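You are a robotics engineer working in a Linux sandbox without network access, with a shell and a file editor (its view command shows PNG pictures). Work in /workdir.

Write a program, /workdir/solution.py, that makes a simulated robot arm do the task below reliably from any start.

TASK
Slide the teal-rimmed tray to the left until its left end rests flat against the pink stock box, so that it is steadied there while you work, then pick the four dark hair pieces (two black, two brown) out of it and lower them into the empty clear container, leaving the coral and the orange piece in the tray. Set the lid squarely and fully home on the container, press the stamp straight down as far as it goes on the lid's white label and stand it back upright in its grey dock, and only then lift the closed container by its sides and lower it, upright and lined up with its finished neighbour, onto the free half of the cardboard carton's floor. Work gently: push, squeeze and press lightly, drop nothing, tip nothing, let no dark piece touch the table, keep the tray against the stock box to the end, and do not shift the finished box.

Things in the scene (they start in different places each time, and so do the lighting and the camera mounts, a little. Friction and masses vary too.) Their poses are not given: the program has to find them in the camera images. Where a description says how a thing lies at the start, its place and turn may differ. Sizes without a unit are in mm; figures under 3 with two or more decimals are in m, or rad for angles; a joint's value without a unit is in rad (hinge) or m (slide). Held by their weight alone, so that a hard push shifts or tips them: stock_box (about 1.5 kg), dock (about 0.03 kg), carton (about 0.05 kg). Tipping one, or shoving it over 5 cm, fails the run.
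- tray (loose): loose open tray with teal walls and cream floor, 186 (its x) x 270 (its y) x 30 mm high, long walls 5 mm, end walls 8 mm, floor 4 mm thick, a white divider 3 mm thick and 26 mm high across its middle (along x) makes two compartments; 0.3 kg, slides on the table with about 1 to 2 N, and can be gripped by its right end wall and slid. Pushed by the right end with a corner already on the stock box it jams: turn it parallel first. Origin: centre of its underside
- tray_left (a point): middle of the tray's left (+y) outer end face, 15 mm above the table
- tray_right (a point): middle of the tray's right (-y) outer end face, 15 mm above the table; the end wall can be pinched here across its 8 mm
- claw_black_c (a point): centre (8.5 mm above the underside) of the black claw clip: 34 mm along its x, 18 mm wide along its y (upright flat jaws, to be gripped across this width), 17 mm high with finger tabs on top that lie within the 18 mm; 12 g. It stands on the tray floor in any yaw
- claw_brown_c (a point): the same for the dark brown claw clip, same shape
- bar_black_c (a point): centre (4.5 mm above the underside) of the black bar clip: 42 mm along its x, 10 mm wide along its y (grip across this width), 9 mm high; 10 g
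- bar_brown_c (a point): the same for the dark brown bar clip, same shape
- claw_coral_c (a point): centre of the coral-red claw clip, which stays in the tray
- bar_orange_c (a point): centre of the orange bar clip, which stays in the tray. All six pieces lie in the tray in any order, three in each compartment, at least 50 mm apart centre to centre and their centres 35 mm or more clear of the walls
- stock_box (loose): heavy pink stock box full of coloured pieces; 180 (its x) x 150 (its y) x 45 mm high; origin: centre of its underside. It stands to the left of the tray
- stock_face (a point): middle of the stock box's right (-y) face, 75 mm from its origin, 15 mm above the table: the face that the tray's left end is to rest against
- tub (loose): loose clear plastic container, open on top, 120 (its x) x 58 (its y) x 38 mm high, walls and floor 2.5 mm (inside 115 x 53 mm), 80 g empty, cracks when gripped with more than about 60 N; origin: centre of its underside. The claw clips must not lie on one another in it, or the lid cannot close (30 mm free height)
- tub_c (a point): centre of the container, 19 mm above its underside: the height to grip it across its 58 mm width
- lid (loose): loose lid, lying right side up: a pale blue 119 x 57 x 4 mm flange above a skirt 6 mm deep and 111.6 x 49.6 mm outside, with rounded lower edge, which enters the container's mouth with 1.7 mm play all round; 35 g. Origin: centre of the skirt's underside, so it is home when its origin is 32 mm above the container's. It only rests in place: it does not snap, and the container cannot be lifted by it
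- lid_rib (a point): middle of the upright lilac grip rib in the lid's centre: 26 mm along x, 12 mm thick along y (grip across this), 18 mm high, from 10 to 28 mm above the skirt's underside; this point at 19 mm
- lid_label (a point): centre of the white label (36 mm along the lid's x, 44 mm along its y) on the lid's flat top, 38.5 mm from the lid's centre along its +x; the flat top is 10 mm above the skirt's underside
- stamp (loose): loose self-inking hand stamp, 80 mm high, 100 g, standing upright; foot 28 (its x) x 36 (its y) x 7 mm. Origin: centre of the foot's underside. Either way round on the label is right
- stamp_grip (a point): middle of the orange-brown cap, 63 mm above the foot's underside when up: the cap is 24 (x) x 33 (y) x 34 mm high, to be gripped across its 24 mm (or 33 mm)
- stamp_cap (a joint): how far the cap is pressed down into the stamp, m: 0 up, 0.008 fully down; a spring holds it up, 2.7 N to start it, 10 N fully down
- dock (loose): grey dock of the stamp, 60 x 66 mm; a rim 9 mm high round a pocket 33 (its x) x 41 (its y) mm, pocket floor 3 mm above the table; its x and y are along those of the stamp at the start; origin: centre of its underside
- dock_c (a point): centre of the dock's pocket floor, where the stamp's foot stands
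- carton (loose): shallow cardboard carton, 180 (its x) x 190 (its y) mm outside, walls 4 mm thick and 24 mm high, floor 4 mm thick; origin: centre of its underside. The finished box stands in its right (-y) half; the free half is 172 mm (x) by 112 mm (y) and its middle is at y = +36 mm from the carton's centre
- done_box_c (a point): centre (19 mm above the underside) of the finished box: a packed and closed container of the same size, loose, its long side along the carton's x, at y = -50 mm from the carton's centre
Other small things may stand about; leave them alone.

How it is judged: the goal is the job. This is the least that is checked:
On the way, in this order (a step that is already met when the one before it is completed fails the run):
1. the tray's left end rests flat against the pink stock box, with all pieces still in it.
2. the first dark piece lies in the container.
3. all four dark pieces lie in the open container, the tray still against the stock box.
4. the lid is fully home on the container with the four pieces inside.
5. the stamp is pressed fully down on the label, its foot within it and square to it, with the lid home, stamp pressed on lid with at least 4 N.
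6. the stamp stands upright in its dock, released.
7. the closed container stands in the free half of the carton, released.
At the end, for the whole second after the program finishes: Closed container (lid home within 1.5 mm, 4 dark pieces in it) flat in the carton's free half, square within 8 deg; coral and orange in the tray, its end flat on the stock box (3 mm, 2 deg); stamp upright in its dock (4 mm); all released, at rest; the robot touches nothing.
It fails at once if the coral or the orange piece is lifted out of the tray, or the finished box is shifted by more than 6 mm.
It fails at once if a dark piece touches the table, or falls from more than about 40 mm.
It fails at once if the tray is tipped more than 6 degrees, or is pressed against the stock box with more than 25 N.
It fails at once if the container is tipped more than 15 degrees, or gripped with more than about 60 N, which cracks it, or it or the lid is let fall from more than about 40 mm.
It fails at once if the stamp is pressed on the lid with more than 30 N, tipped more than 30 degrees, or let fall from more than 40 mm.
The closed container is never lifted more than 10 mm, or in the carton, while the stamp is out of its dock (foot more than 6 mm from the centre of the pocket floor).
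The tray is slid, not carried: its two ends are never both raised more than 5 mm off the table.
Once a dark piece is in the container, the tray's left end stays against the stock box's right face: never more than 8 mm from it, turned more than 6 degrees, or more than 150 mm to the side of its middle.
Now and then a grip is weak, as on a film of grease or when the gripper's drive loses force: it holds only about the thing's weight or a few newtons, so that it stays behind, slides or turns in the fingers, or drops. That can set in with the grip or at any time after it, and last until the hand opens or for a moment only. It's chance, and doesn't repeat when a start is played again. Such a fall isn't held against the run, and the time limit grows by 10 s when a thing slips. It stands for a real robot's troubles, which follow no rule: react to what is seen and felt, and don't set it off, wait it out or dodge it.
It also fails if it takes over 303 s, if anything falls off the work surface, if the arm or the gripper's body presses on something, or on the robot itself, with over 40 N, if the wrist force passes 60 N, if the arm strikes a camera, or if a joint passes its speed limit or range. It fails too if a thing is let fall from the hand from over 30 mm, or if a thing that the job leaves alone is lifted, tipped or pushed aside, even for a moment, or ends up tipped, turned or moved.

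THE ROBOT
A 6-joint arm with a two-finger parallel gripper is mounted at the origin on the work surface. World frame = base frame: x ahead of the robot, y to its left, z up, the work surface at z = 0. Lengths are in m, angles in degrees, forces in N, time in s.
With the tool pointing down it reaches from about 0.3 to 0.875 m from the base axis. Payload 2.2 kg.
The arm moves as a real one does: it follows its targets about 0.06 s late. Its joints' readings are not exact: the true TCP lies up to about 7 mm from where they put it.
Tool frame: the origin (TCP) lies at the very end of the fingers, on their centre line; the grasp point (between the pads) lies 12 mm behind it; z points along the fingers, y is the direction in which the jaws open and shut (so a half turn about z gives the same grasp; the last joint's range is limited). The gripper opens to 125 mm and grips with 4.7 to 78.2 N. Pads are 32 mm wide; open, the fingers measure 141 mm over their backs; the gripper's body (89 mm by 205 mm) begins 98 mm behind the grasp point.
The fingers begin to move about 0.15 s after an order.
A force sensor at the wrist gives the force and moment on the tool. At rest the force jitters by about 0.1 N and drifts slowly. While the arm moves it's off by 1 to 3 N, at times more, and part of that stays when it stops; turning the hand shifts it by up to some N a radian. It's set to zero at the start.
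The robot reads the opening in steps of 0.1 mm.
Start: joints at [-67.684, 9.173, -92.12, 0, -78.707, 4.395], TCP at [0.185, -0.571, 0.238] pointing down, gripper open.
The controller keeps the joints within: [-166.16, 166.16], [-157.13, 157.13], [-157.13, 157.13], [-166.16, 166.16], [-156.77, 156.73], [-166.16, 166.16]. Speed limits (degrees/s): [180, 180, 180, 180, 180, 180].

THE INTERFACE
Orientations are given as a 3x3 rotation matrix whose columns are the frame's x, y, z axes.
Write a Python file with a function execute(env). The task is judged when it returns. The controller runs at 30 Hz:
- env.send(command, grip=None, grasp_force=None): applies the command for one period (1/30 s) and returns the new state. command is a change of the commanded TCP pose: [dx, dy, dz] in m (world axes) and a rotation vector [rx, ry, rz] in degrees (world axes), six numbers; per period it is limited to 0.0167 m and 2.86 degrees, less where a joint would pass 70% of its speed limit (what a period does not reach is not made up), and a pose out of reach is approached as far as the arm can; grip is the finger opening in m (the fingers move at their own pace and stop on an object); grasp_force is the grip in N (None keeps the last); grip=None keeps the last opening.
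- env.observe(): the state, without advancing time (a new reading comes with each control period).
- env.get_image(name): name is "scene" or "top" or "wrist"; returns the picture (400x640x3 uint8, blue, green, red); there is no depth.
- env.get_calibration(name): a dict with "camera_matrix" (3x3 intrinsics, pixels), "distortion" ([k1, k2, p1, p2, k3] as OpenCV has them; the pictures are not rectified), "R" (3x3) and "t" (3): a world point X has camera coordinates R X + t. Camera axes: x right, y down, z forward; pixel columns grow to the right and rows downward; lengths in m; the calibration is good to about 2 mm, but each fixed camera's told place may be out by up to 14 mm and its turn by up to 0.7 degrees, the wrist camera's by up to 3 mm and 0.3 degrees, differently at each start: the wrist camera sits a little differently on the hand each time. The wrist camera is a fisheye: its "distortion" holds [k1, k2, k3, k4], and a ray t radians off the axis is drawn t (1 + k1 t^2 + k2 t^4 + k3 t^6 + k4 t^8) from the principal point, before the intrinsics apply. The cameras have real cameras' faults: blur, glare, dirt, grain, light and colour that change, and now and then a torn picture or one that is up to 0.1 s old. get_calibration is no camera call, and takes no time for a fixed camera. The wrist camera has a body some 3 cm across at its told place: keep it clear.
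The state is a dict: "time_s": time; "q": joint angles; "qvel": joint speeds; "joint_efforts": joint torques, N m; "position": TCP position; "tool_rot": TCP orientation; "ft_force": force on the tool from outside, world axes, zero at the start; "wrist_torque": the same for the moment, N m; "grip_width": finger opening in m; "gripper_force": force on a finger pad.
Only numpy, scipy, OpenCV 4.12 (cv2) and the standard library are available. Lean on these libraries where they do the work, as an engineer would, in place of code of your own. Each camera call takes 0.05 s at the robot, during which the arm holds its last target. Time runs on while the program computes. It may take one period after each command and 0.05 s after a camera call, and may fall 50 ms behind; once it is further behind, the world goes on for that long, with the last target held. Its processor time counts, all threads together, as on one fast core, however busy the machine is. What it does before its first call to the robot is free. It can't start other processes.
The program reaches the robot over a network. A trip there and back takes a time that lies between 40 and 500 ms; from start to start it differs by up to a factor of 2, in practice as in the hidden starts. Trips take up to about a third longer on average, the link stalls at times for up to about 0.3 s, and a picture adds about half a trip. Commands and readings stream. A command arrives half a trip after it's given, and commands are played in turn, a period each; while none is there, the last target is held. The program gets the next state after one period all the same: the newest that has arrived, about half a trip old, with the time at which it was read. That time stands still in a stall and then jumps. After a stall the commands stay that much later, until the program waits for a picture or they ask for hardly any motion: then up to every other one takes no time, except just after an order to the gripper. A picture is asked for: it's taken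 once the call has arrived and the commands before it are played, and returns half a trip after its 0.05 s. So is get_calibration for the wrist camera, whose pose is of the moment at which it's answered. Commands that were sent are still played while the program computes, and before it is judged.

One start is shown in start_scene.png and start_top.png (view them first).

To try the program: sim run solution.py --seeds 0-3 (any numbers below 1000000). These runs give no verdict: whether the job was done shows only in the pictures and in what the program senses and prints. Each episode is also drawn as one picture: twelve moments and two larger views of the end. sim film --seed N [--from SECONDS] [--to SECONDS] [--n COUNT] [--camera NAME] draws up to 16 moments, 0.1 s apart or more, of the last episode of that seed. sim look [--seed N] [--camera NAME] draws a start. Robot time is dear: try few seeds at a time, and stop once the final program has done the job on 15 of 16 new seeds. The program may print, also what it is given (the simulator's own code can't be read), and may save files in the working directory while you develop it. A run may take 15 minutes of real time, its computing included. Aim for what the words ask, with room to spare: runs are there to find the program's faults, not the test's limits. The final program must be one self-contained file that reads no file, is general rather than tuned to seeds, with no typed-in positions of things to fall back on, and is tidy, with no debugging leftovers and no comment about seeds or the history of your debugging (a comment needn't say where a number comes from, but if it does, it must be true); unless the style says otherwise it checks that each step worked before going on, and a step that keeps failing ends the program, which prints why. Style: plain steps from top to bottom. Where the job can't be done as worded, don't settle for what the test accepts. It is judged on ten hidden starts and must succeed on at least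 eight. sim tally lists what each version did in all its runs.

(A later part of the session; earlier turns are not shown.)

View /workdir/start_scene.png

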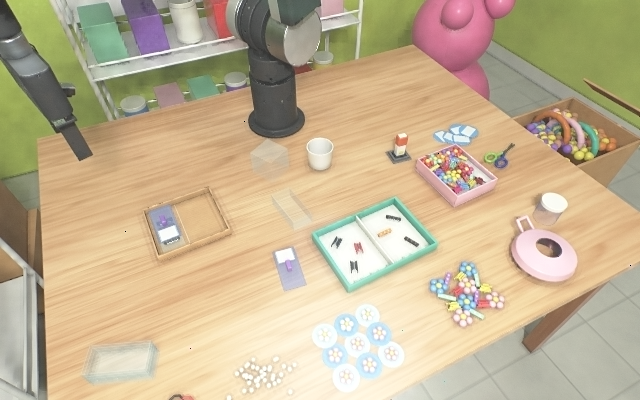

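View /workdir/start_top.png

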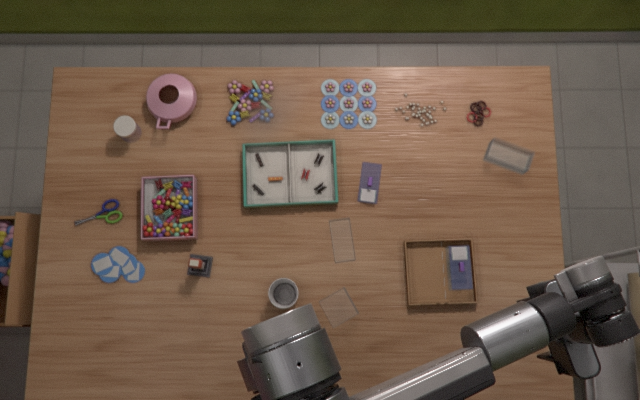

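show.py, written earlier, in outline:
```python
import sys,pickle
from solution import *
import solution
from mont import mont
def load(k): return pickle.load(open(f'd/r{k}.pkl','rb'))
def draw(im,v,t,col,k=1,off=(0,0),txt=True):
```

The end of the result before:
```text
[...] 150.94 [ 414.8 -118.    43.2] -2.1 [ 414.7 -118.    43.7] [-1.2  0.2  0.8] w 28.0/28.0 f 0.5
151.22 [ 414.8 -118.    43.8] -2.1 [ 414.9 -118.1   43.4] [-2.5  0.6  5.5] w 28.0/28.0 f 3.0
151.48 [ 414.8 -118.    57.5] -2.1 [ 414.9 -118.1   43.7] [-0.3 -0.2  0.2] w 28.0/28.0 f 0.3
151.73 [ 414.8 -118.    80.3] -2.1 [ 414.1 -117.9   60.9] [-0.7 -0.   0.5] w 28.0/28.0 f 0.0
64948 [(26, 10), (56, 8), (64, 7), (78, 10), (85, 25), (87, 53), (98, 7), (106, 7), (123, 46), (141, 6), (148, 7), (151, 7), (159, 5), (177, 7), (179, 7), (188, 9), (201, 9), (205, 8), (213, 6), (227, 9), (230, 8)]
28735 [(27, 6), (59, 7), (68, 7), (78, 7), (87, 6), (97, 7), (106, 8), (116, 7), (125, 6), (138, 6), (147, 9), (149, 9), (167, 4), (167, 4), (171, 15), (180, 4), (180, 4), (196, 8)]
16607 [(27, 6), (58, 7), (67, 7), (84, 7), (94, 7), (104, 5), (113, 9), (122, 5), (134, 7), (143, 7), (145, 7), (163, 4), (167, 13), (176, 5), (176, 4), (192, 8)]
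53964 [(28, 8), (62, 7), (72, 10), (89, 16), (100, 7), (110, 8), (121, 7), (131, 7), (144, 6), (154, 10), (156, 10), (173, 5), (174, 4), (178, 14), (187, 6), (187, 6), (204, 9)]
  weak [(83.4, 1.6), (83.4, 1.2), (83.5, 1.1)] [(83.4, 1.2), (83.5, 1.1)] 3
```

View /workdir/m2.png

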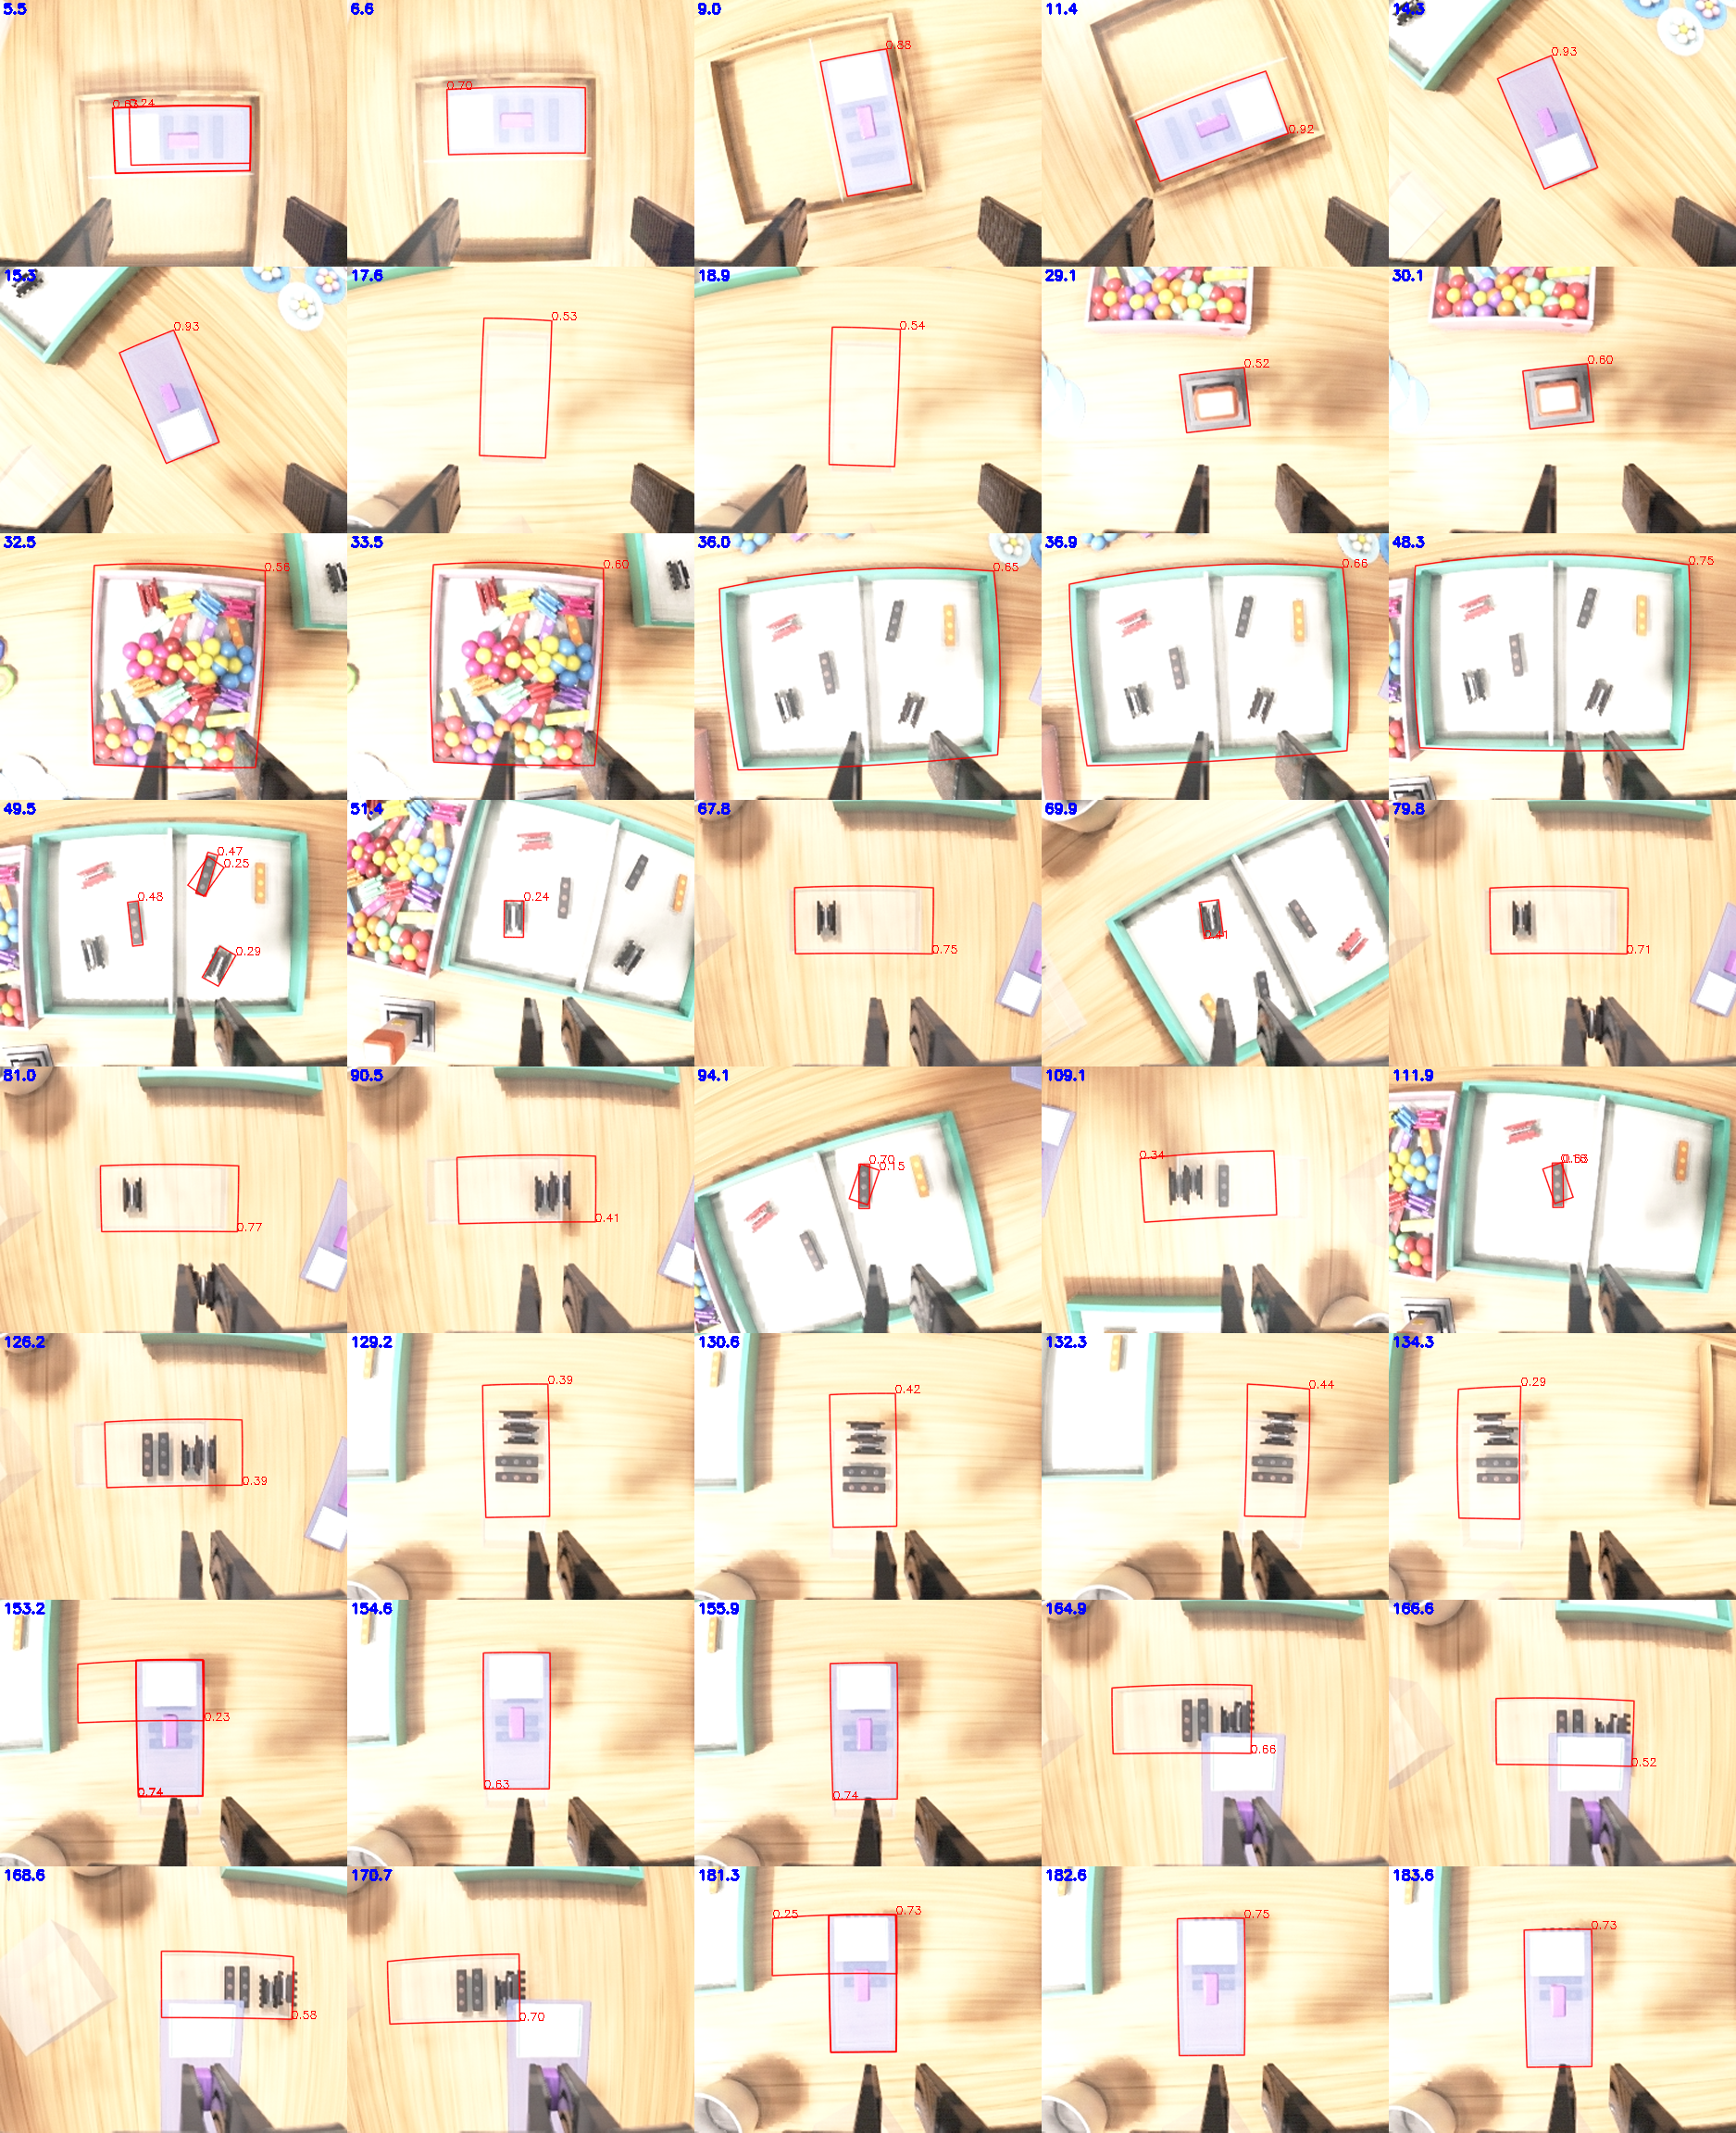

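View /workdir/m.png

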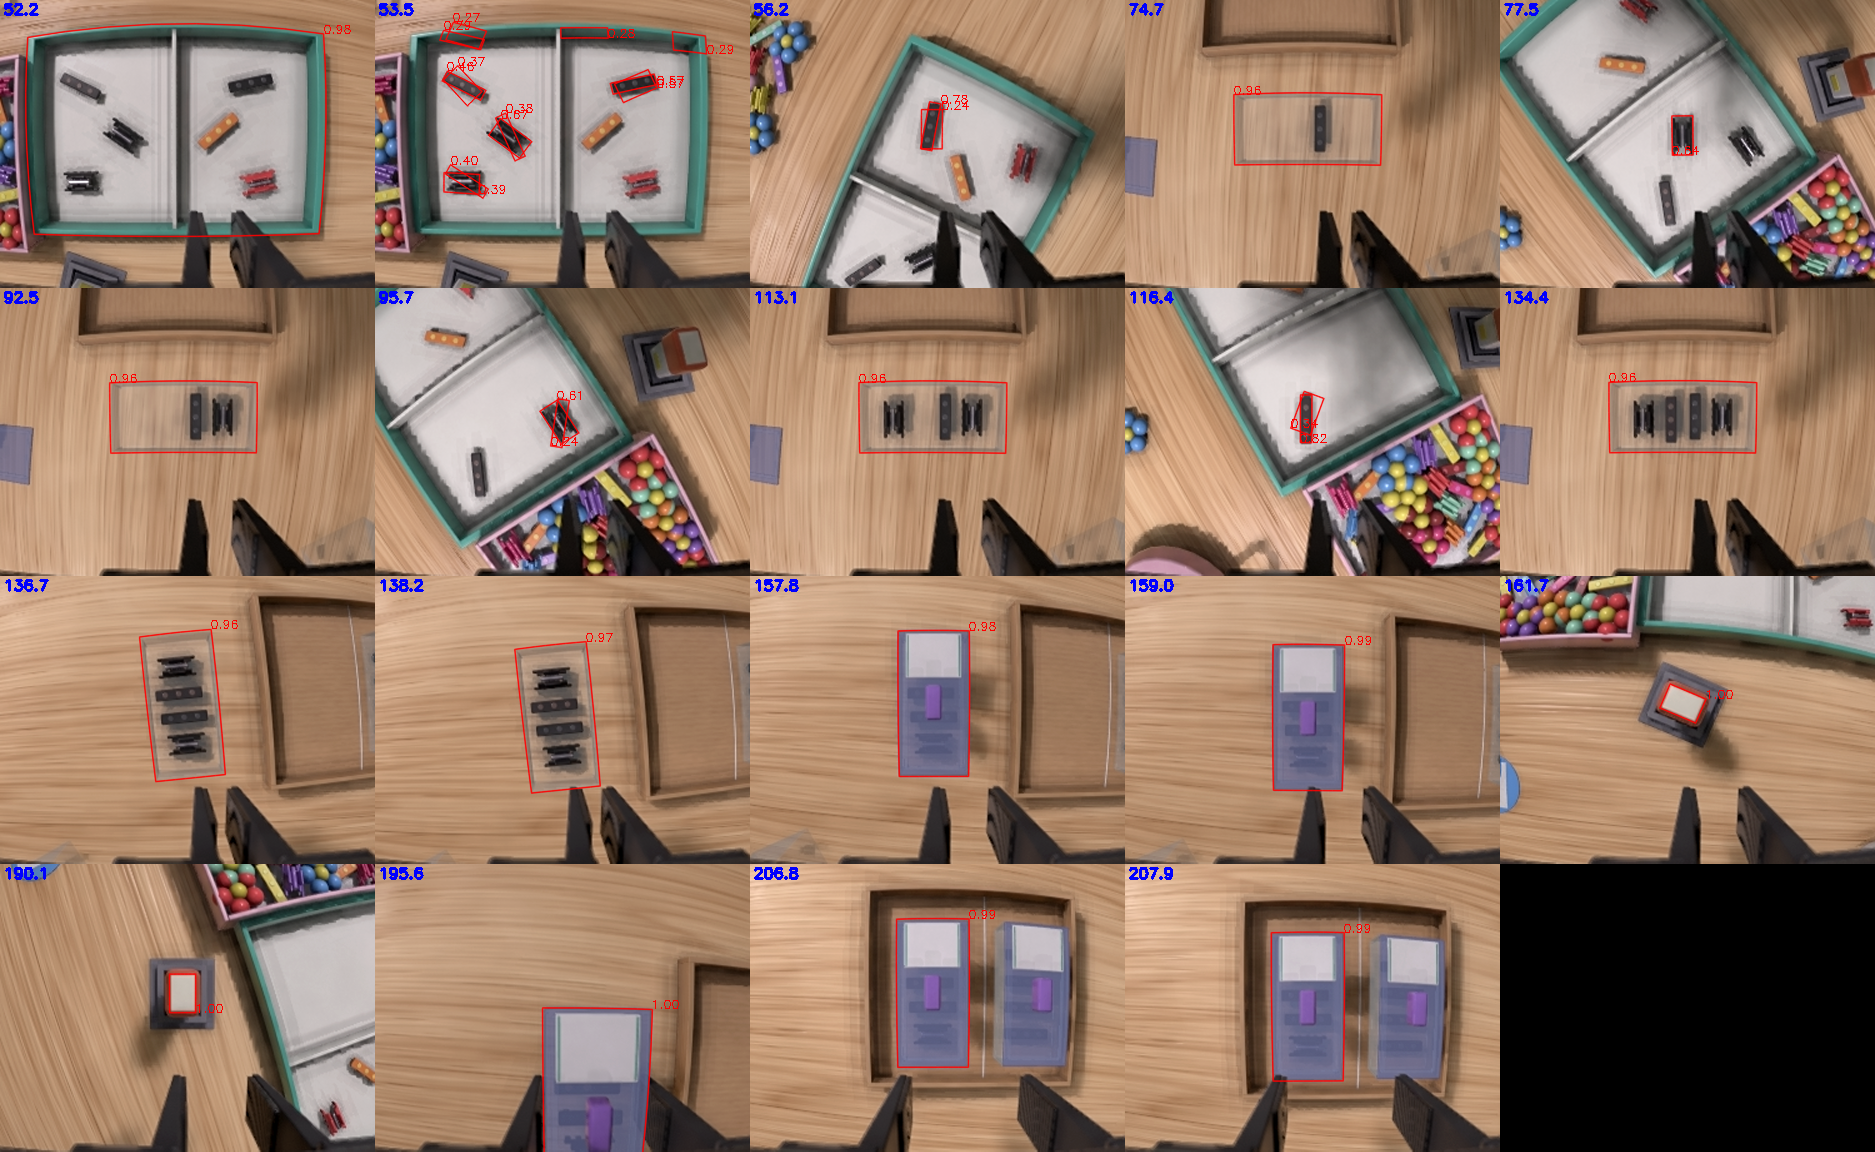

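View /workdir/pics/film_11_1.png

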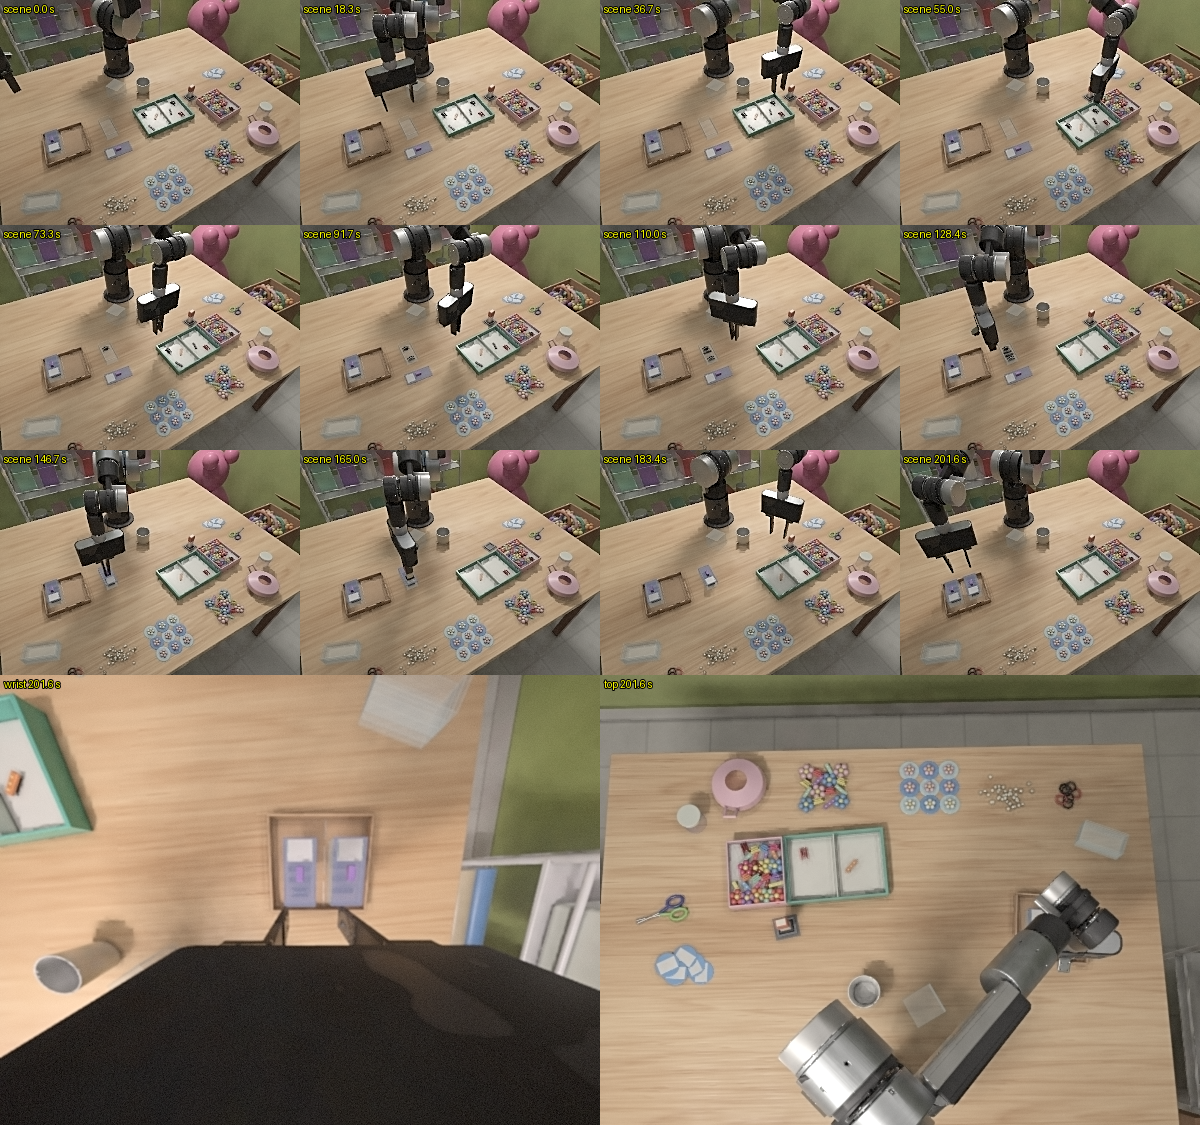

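```bash
cd /workdir; cat > t4.py <<'E'
from show import *
def nv(a): 
    lo,hi=np.nanpercentile(a,[2,98]);return np.uint8(np.clip(np.nan_to_num((a-lo)/(hi-lo)),0,1)*255)
out=[]
for k,t,xy,z,r,c in(('64948',18.9,(.414,-.118),.038,.085,.0005),('64948',67.8,(.414,-.118),.038,.085,.0005),('64948',33.5,(.491,.335),.045,.119,.0007),('53481',20,(.44,-.082),.038,.085,.0005),('16607',19,(.615,-.123),.038,.085,.0005)):
    D=load(k);R=min([v for v in D['views'] if v['fish']],key=lambda v:abs(v['t']-t));v=View(R['im'],R['cal'],True)
    ch=[v.plan(w,np.array(xy),r,z,c) for w in((1,0,0),(0,1,0),(0,0,1),BLUE,PINK)]
    out+=[nv(a) for a in ch]
    if t in(18.9,20):
        P=np.exp(np.dstack(ch[:3]))-12;m=len(P)//2;print(P[::4,m-20:m+20].mean(1).round().astype(int).T)
mont(out,5)
E
python3 t4.py; python3 show.py l 64948 76 88 6
```

View /workdir/m.png

```text
[[218 218 221 226 228 227 227 229 228 231 225 211 208 217 231 232 234 238 240 240 241 242 242 243 245 245 244 244 242 244 245 244 242 243 246 247 247 246 245 246 247 244 241 239 236 233 233 232 240
  242 242 242 241 242 242 241 241 240 239 238 240 238 231 232 235 234 225 228 213 203 206 210 221 224 216 210 204 204 204 208 213 217 218 217 211 211]
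 [251 250 252 254 254 254 253 254 253 253 247 238 236 242 252 252 253 254 255 254 255 255 255 255 255 255 255 255 255 255 255 255 255 255 255 255 255 255 255 255 255 255 255 254 254 252 253 251 255
  255 255 255 255 255 255 255 255 255 254 254 255 255 251 253 254 252 243 248 245 243 246 246 252 253 250 248 245 246 245 248 249 251 251 251 247 248]
 [255 255 255 255 255 255 255 255 255 255 255 254 254 254 255 255 255 255 255 255 255 255 255 255 255 255 255 255 255 255 255 255 255 255 255 255 255 255 255 255 255 255 255 255 255 255 255 255 255
  255 255 255 255 255 255 255 255 255 255 255 255 255 255 255 255 255 253 255 255 255 255 255 255 255 255 255 255 255 255 255 255 255 255 255 255 255]]
[[ 61  64  59  54  59  62  59  62  59  54  52  55  59  62  56  51  51  62  67  68  68  65  59  64  65  67  70  66  62  56  67  65  61  63  64  63  63  64  66  65  66  69  70  69  71  70  68  68  65
   65  66  61  62  67  69  68  71  71  72  71  72  69  69  69  72  72  70  70  73  70  61  61  63  66  64  64  64  60  54  52  57  62  61  57  56  55]
 [ 83  86  82  76  81  84  81  84  82  77  74  78  81  80  70  65  65  78  83  84  84  81  75  80  81  83  86  83  77  71  83  82  77  79  79  79  79  80  82  81  82  85  87  86  88  87  84  84  81
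   81  82  77  79  83  85  85  88  88  90  88  90  86  85  85  89  90  87  87  90  85  75  73  77  82  84  85  85  82  76  74  78  83  82  80  78  77]
 [112 114 110 104 110 112 110 112 110 106 103 107 108 103  89  83  84  99 106 107 107 103  98 102 102 106 109 105  99  93 105 103  99 100 101 101 101 102 104 103 104 108 109 109 110 109 106 107 103
  103 104  99 101 106 109 108 111 110 112 110 111 108 107 107 111 111 109 109 111 104  92  90  94 103 110 111 112 110 104 102 106 111 110 107 106 105]]
76.02 [ 450.2 -119.3   42.7] 87.9 [ 449.8 -119.4   42.4] [-0.7 -0.8 -0.2] w 0.0/17.9 f 8.0
76.22 [ 450.2 -119.3   42.2] 87.9 [ 449.8 -119.5   42.4] [-0.9 -1.1 -0.4] w 0.0/17.9 f 8.0
76.42 [ 450.2 -119.3   40.6] 87.9 [ 449.9 -119.5   42.5] [-0.9 -1.1 -0.1] w 0.0/17.9 f 8.0
76.62 [ 450.2 -119.3   39. ] 87.9 [ 450.4 -119.4   41.3] [-1.2 -1.3 -0.3] w 0.0/17.9 f 8.0
76.83 [ 450.2 -119.3   37.4] 87.9 [ 451.3 -119.5   39.8] [-0.8 -1.3  0.1] w 0.0/17.9 f 8.0
77.03 [ 450.2 -119.3   35.8] 87.9 [ 450.6 -119.4   37.7] [-0.8 -1.2 -0.3] w 0.0/17.9 f 8.0
77.22 [ 450.2 -119.3   34.2] 87.9 [ 450.4 -119.3   36. ] [-0.7 -1.1 -0. ] w 0.0/17.9 f 8.0
77.42 [ 450.2 -119.3   32.6] 87.9 [ 450.4 -119.4   34.5] [-1.8 -1.   2.1] w 0.0/17.9 f 9.1
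77.62 [ 450.2 -119.3   37. ] 87.9 [ 451.8 -119.5   34.3] [-1.3  0.1  9.1] w 0.0/17.9 f 13.2
77.82 [ 450.2 -119.3   50.7] 87.9 [ 449.5 -119.2   35.2] [-0.8 -1.3 -1.1] w 0.0/17.9 f 8.0
78.02 [ 450.2 -119.3   68.8] 87.9 [ 448.6 -119.1   48.7] [-1.1 -1.8 -0.1] w 0.0/17.9 f 8.0
78.22 [ 450.2 -119.3   86.7] 87.9 [ 450.3 -119.3   68.4] [-0.6 -1.3 -0.4] w 0.0/17.9 f 8.0
78.40 [ 450.2 -119.3   98.6] 87.9 [ 450.2 -119.3   84.9] [-0.7 -1.1  0.2] w 0.0/17.9 f 8.0
78.62 [ 450.  -120.4  100. ] 87.9 [ 450.8 -119.4   99.3] [-0.8 -1.6  0.2] w 0.0/17.9 f 8.0
78.83 [ 444.1 -143.3  100. ] 87.9 [ 450.  -119.4  100. ] [-0.5  0.3 -0.3] w 0.0/17.9 f 8.0
78.88 [ 436.4 -173.6  100. ] 87.9 [ 449.7 -121.9  100.2] [0.2 0.7 0.1] w 0.0/17.9 f 8.0
79.22 [ 432.8 -187.5  100. ] 87.9 [ 443.6 -144.5  100.1] [-0.9 -1.2 -0.4] w 0.0/17.9 f 8.0
79.42 [ 432.8 -187.5  100. ] 87.9 [ 439.  -163.6  100.2] [-0.2 -1.3 -0.1] w 0.0/17.9 f 8.0
79.62 [ 432.8 -187.5  100. ] 87.9 [ 432.5 -187.3   99.9] [-1.  -3.  -0.4] w 0.0/17.9 f 8.0
80.33 [ 432.8 -187.3  100. ] 87.9 [ 432.6 -187.3   99.9] [-0.8 -1.3 -0.2] w 0.0/17.9 f 8.0
80.54 [ 433.  -181.5  100. ] 87.9 [ 432.8 -187.4  100. ] [-0.8 -1.8 -0.4] w 0.0/17.9 f 8.0
80.73 [ 433.1 -177.8  100. ] 87.9 [ 434.2 -181.8  101. ] [-0.5 -1.7  0. ] w 0.0/17.9 f 8.0
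80.92 [ 433.1 -177.8  100. ] 87.9 [ 433.6 -177.5  100.4] [-0.8 -1.3 -0.3] w 0.0/17.9 f 8.0
81.63 [ 433.7 -176.    98.2] 87.9 [ 433.3 -177.6  100.2] [-1.  -1.5 -0.2] w 0.0/17.9 f 8.0
81.83 [ 439.4 -156.6   79.1] 87.9 [ 434.  -177.    98.6] [-1.1 -2.8  0.6] w 0.0/17.9 f 8.0
82.03 [ 446.4 -132.9   55.8] 87.8 [ 438.8 -158.3   80. ] [-1.2 -1.5 -0.9] w 0.0/17.9 f 8.0
82.22 [ 450.3 -119.7   42.9] 87.8 [ 445.8 -133.3   56. ] [-0.8 -0.9 -0.6] w 0.0/17.9 f 8.0
82.43 [ 450.3 -119.6   42.7] 87.8 [ 449.1 -118.6   41.5] [-0.8 -0.6 -1.2] w 0.0/17.9 f 8.0
82.63 [ 450.3 -119.6   42.7] 87.8 [ 449.9 -118.9   42.1] [-1.  -1.5 -0.7] w 0.0/17.9 f 8.0
82.83 [ 450.3 -119.6   42.7] 87.8 [ 450.2 -119.5   42.5] [-0.7 -1.5 -0.3] w 0.0/17.9 f 8.0
83.03 [ 450.3 -119.6   41.9] 87.8 [ 450.2 -119.7   42.6] [-0.7 -1.5 -0.3] w 0.0/17.9 f 8.0
83.23 [ 450.3 -119.6   40.3] 87.8 [ 450.5 -119.8   42.6] [-0.6 -1.5 -0.4] w 0.0/17.9 f 8.0
83.42 [ 450.3 -119.6   38.7] 87.8 [ 451.  -119.8   41.2] [-0.8 -1.2 -0.2] w 0.0/17.9 f 8.0
83.62 [ 450.3 -119.6   37.1] 87.8 [ 450.8 -119.7   39.3] [-0.7 -1.3 -0.3] w 0.0/17.9 f 8.0
83.83 [ 450.3 -119.6   35.5] 87.8 [ 450.4 -119.7   37.2] [-0.7 -1.5 -0.2] w 0.0/17.9 f 8.0
84.03 [ 450.3 -119.6   33.9] 87.8 [ 450.3 -119.6   35.6] [-0.7 -1.4 -0.2] w 0.0/17.9 f 8.0
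84.23 [ 450.3 -119.6   32.5] 87.8 [ 450.6 -119.7   34.4] [-1.6 -0.9  5.2] w 0.0/17.9 f 11.4
84.43 [ 450.3 -119.6   24.1] 87.8 [ 452.1 -119.9   34.3] [-2.3  0.5 12.3] w 0.0/17.9 f 14.7
84.62 [ 450.3 -119.6   12. ] 87.8 [ 462.7 -121.6   31.5] [ 6.2 -1.3 20.7] w 0.0/18.0 f 14.7
84.83 [ 450.3 -119.6    3.6] 87.8 [ 450.5 -119.7   12.9] [-1.7 -1.1 13.4] w 0.0/17.9 f 12.2
85.02 [ 450.3 -119.6    3.2] 87.8 [ 457.8 -123.1   11.5] [-2.2 -1.2 48.9] w 0.0/18.1 f 31.6
85.23 [ 450.3 -119.6    3.2] 87.8 [ 458.8 -123.2   11.5] [-2.1 -0.9 48.1] w 0.0/18.1 f 31.4
85.42 [ 450.3 -119.6    3.2] 87.8 [ 458.8 -123.2   11.5] [-2.1 -0.9 48. ] w 0.0/18.1 f 31.4
85.63 [ 450.3 -119.6    3.2] 87.8 [ 458.8 -123.2   11.5] [-2.1 -1.  48.2] w 0.0/18.1 f 31.4
85.83 [ 450.3 -119.6    3.2] 87.8 [ 458.8 -123.2   11.5] [-2.2 -0.9 48.1] w 0.0/18.1 f 31.4
86.03 [ 450.3 -119.6    3.2] 87.8 [ 458.8 -123.2   11.5] [-2.1 -0.9 48.1] w 0.0/18.1 f 31.4
86.22 [ 458.8 -123.2   11.5] 88.1 [ 458.8 -123.2   11.5] [-2.1 -0.8 48. ] w 0.0/18.1 f 31.4
86.43 [ 458.8 -123.2   11. ] 88.1 [ 458.8 -123.2   11.5] [-2.2 -0.9 48.1] w 0.0/18.1 f 31.4
86.63 [ 458.8 -123.2   10.4] 88.1 [ 459.3 -123.3   11.5] [-2.  -0.8 49. ] w 0.0/18.1 f 32.0
86.83 [ 458.8 -123.2   11.5] 88.1 [ 459.9 -123.5   11.5] [-2.1 -0.6 52.1] w 18.7/18.1 f 33.6
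87.03 [ 458.8 -123.2   11.5] 88.1 [ 460.2 -123.4   11.6] [-2.2 -0.7 48.3] w 21.1/18.1 f 31.8
87.23 [ 458.8 -123.2   11.5] 88.1 [ 460.1 -123.4   11.6] [-2.1 -0.6 48.4] w 21.1/20.2 f 23.8
87.42 [ 458.8 -123.2   13.8] 88.1 [ 460.1 -123.4   11.6] [-2.3 -0.7 48.3] w 21.1/21.1 f 23.8
87.63 [ 458.8 -123.2   27.6] 88.1 [ 457.8 -122.8   11.7] [-2.2 -1.3 34.3] w 21.1/21.1 f 17.4
87.83 [ 458.8 -123.2   48.7] 88.1 [ 449.3 -119.4   16.7] [-1.9 -1.  -1.9] w 21.1/21.1 f 0.0
```

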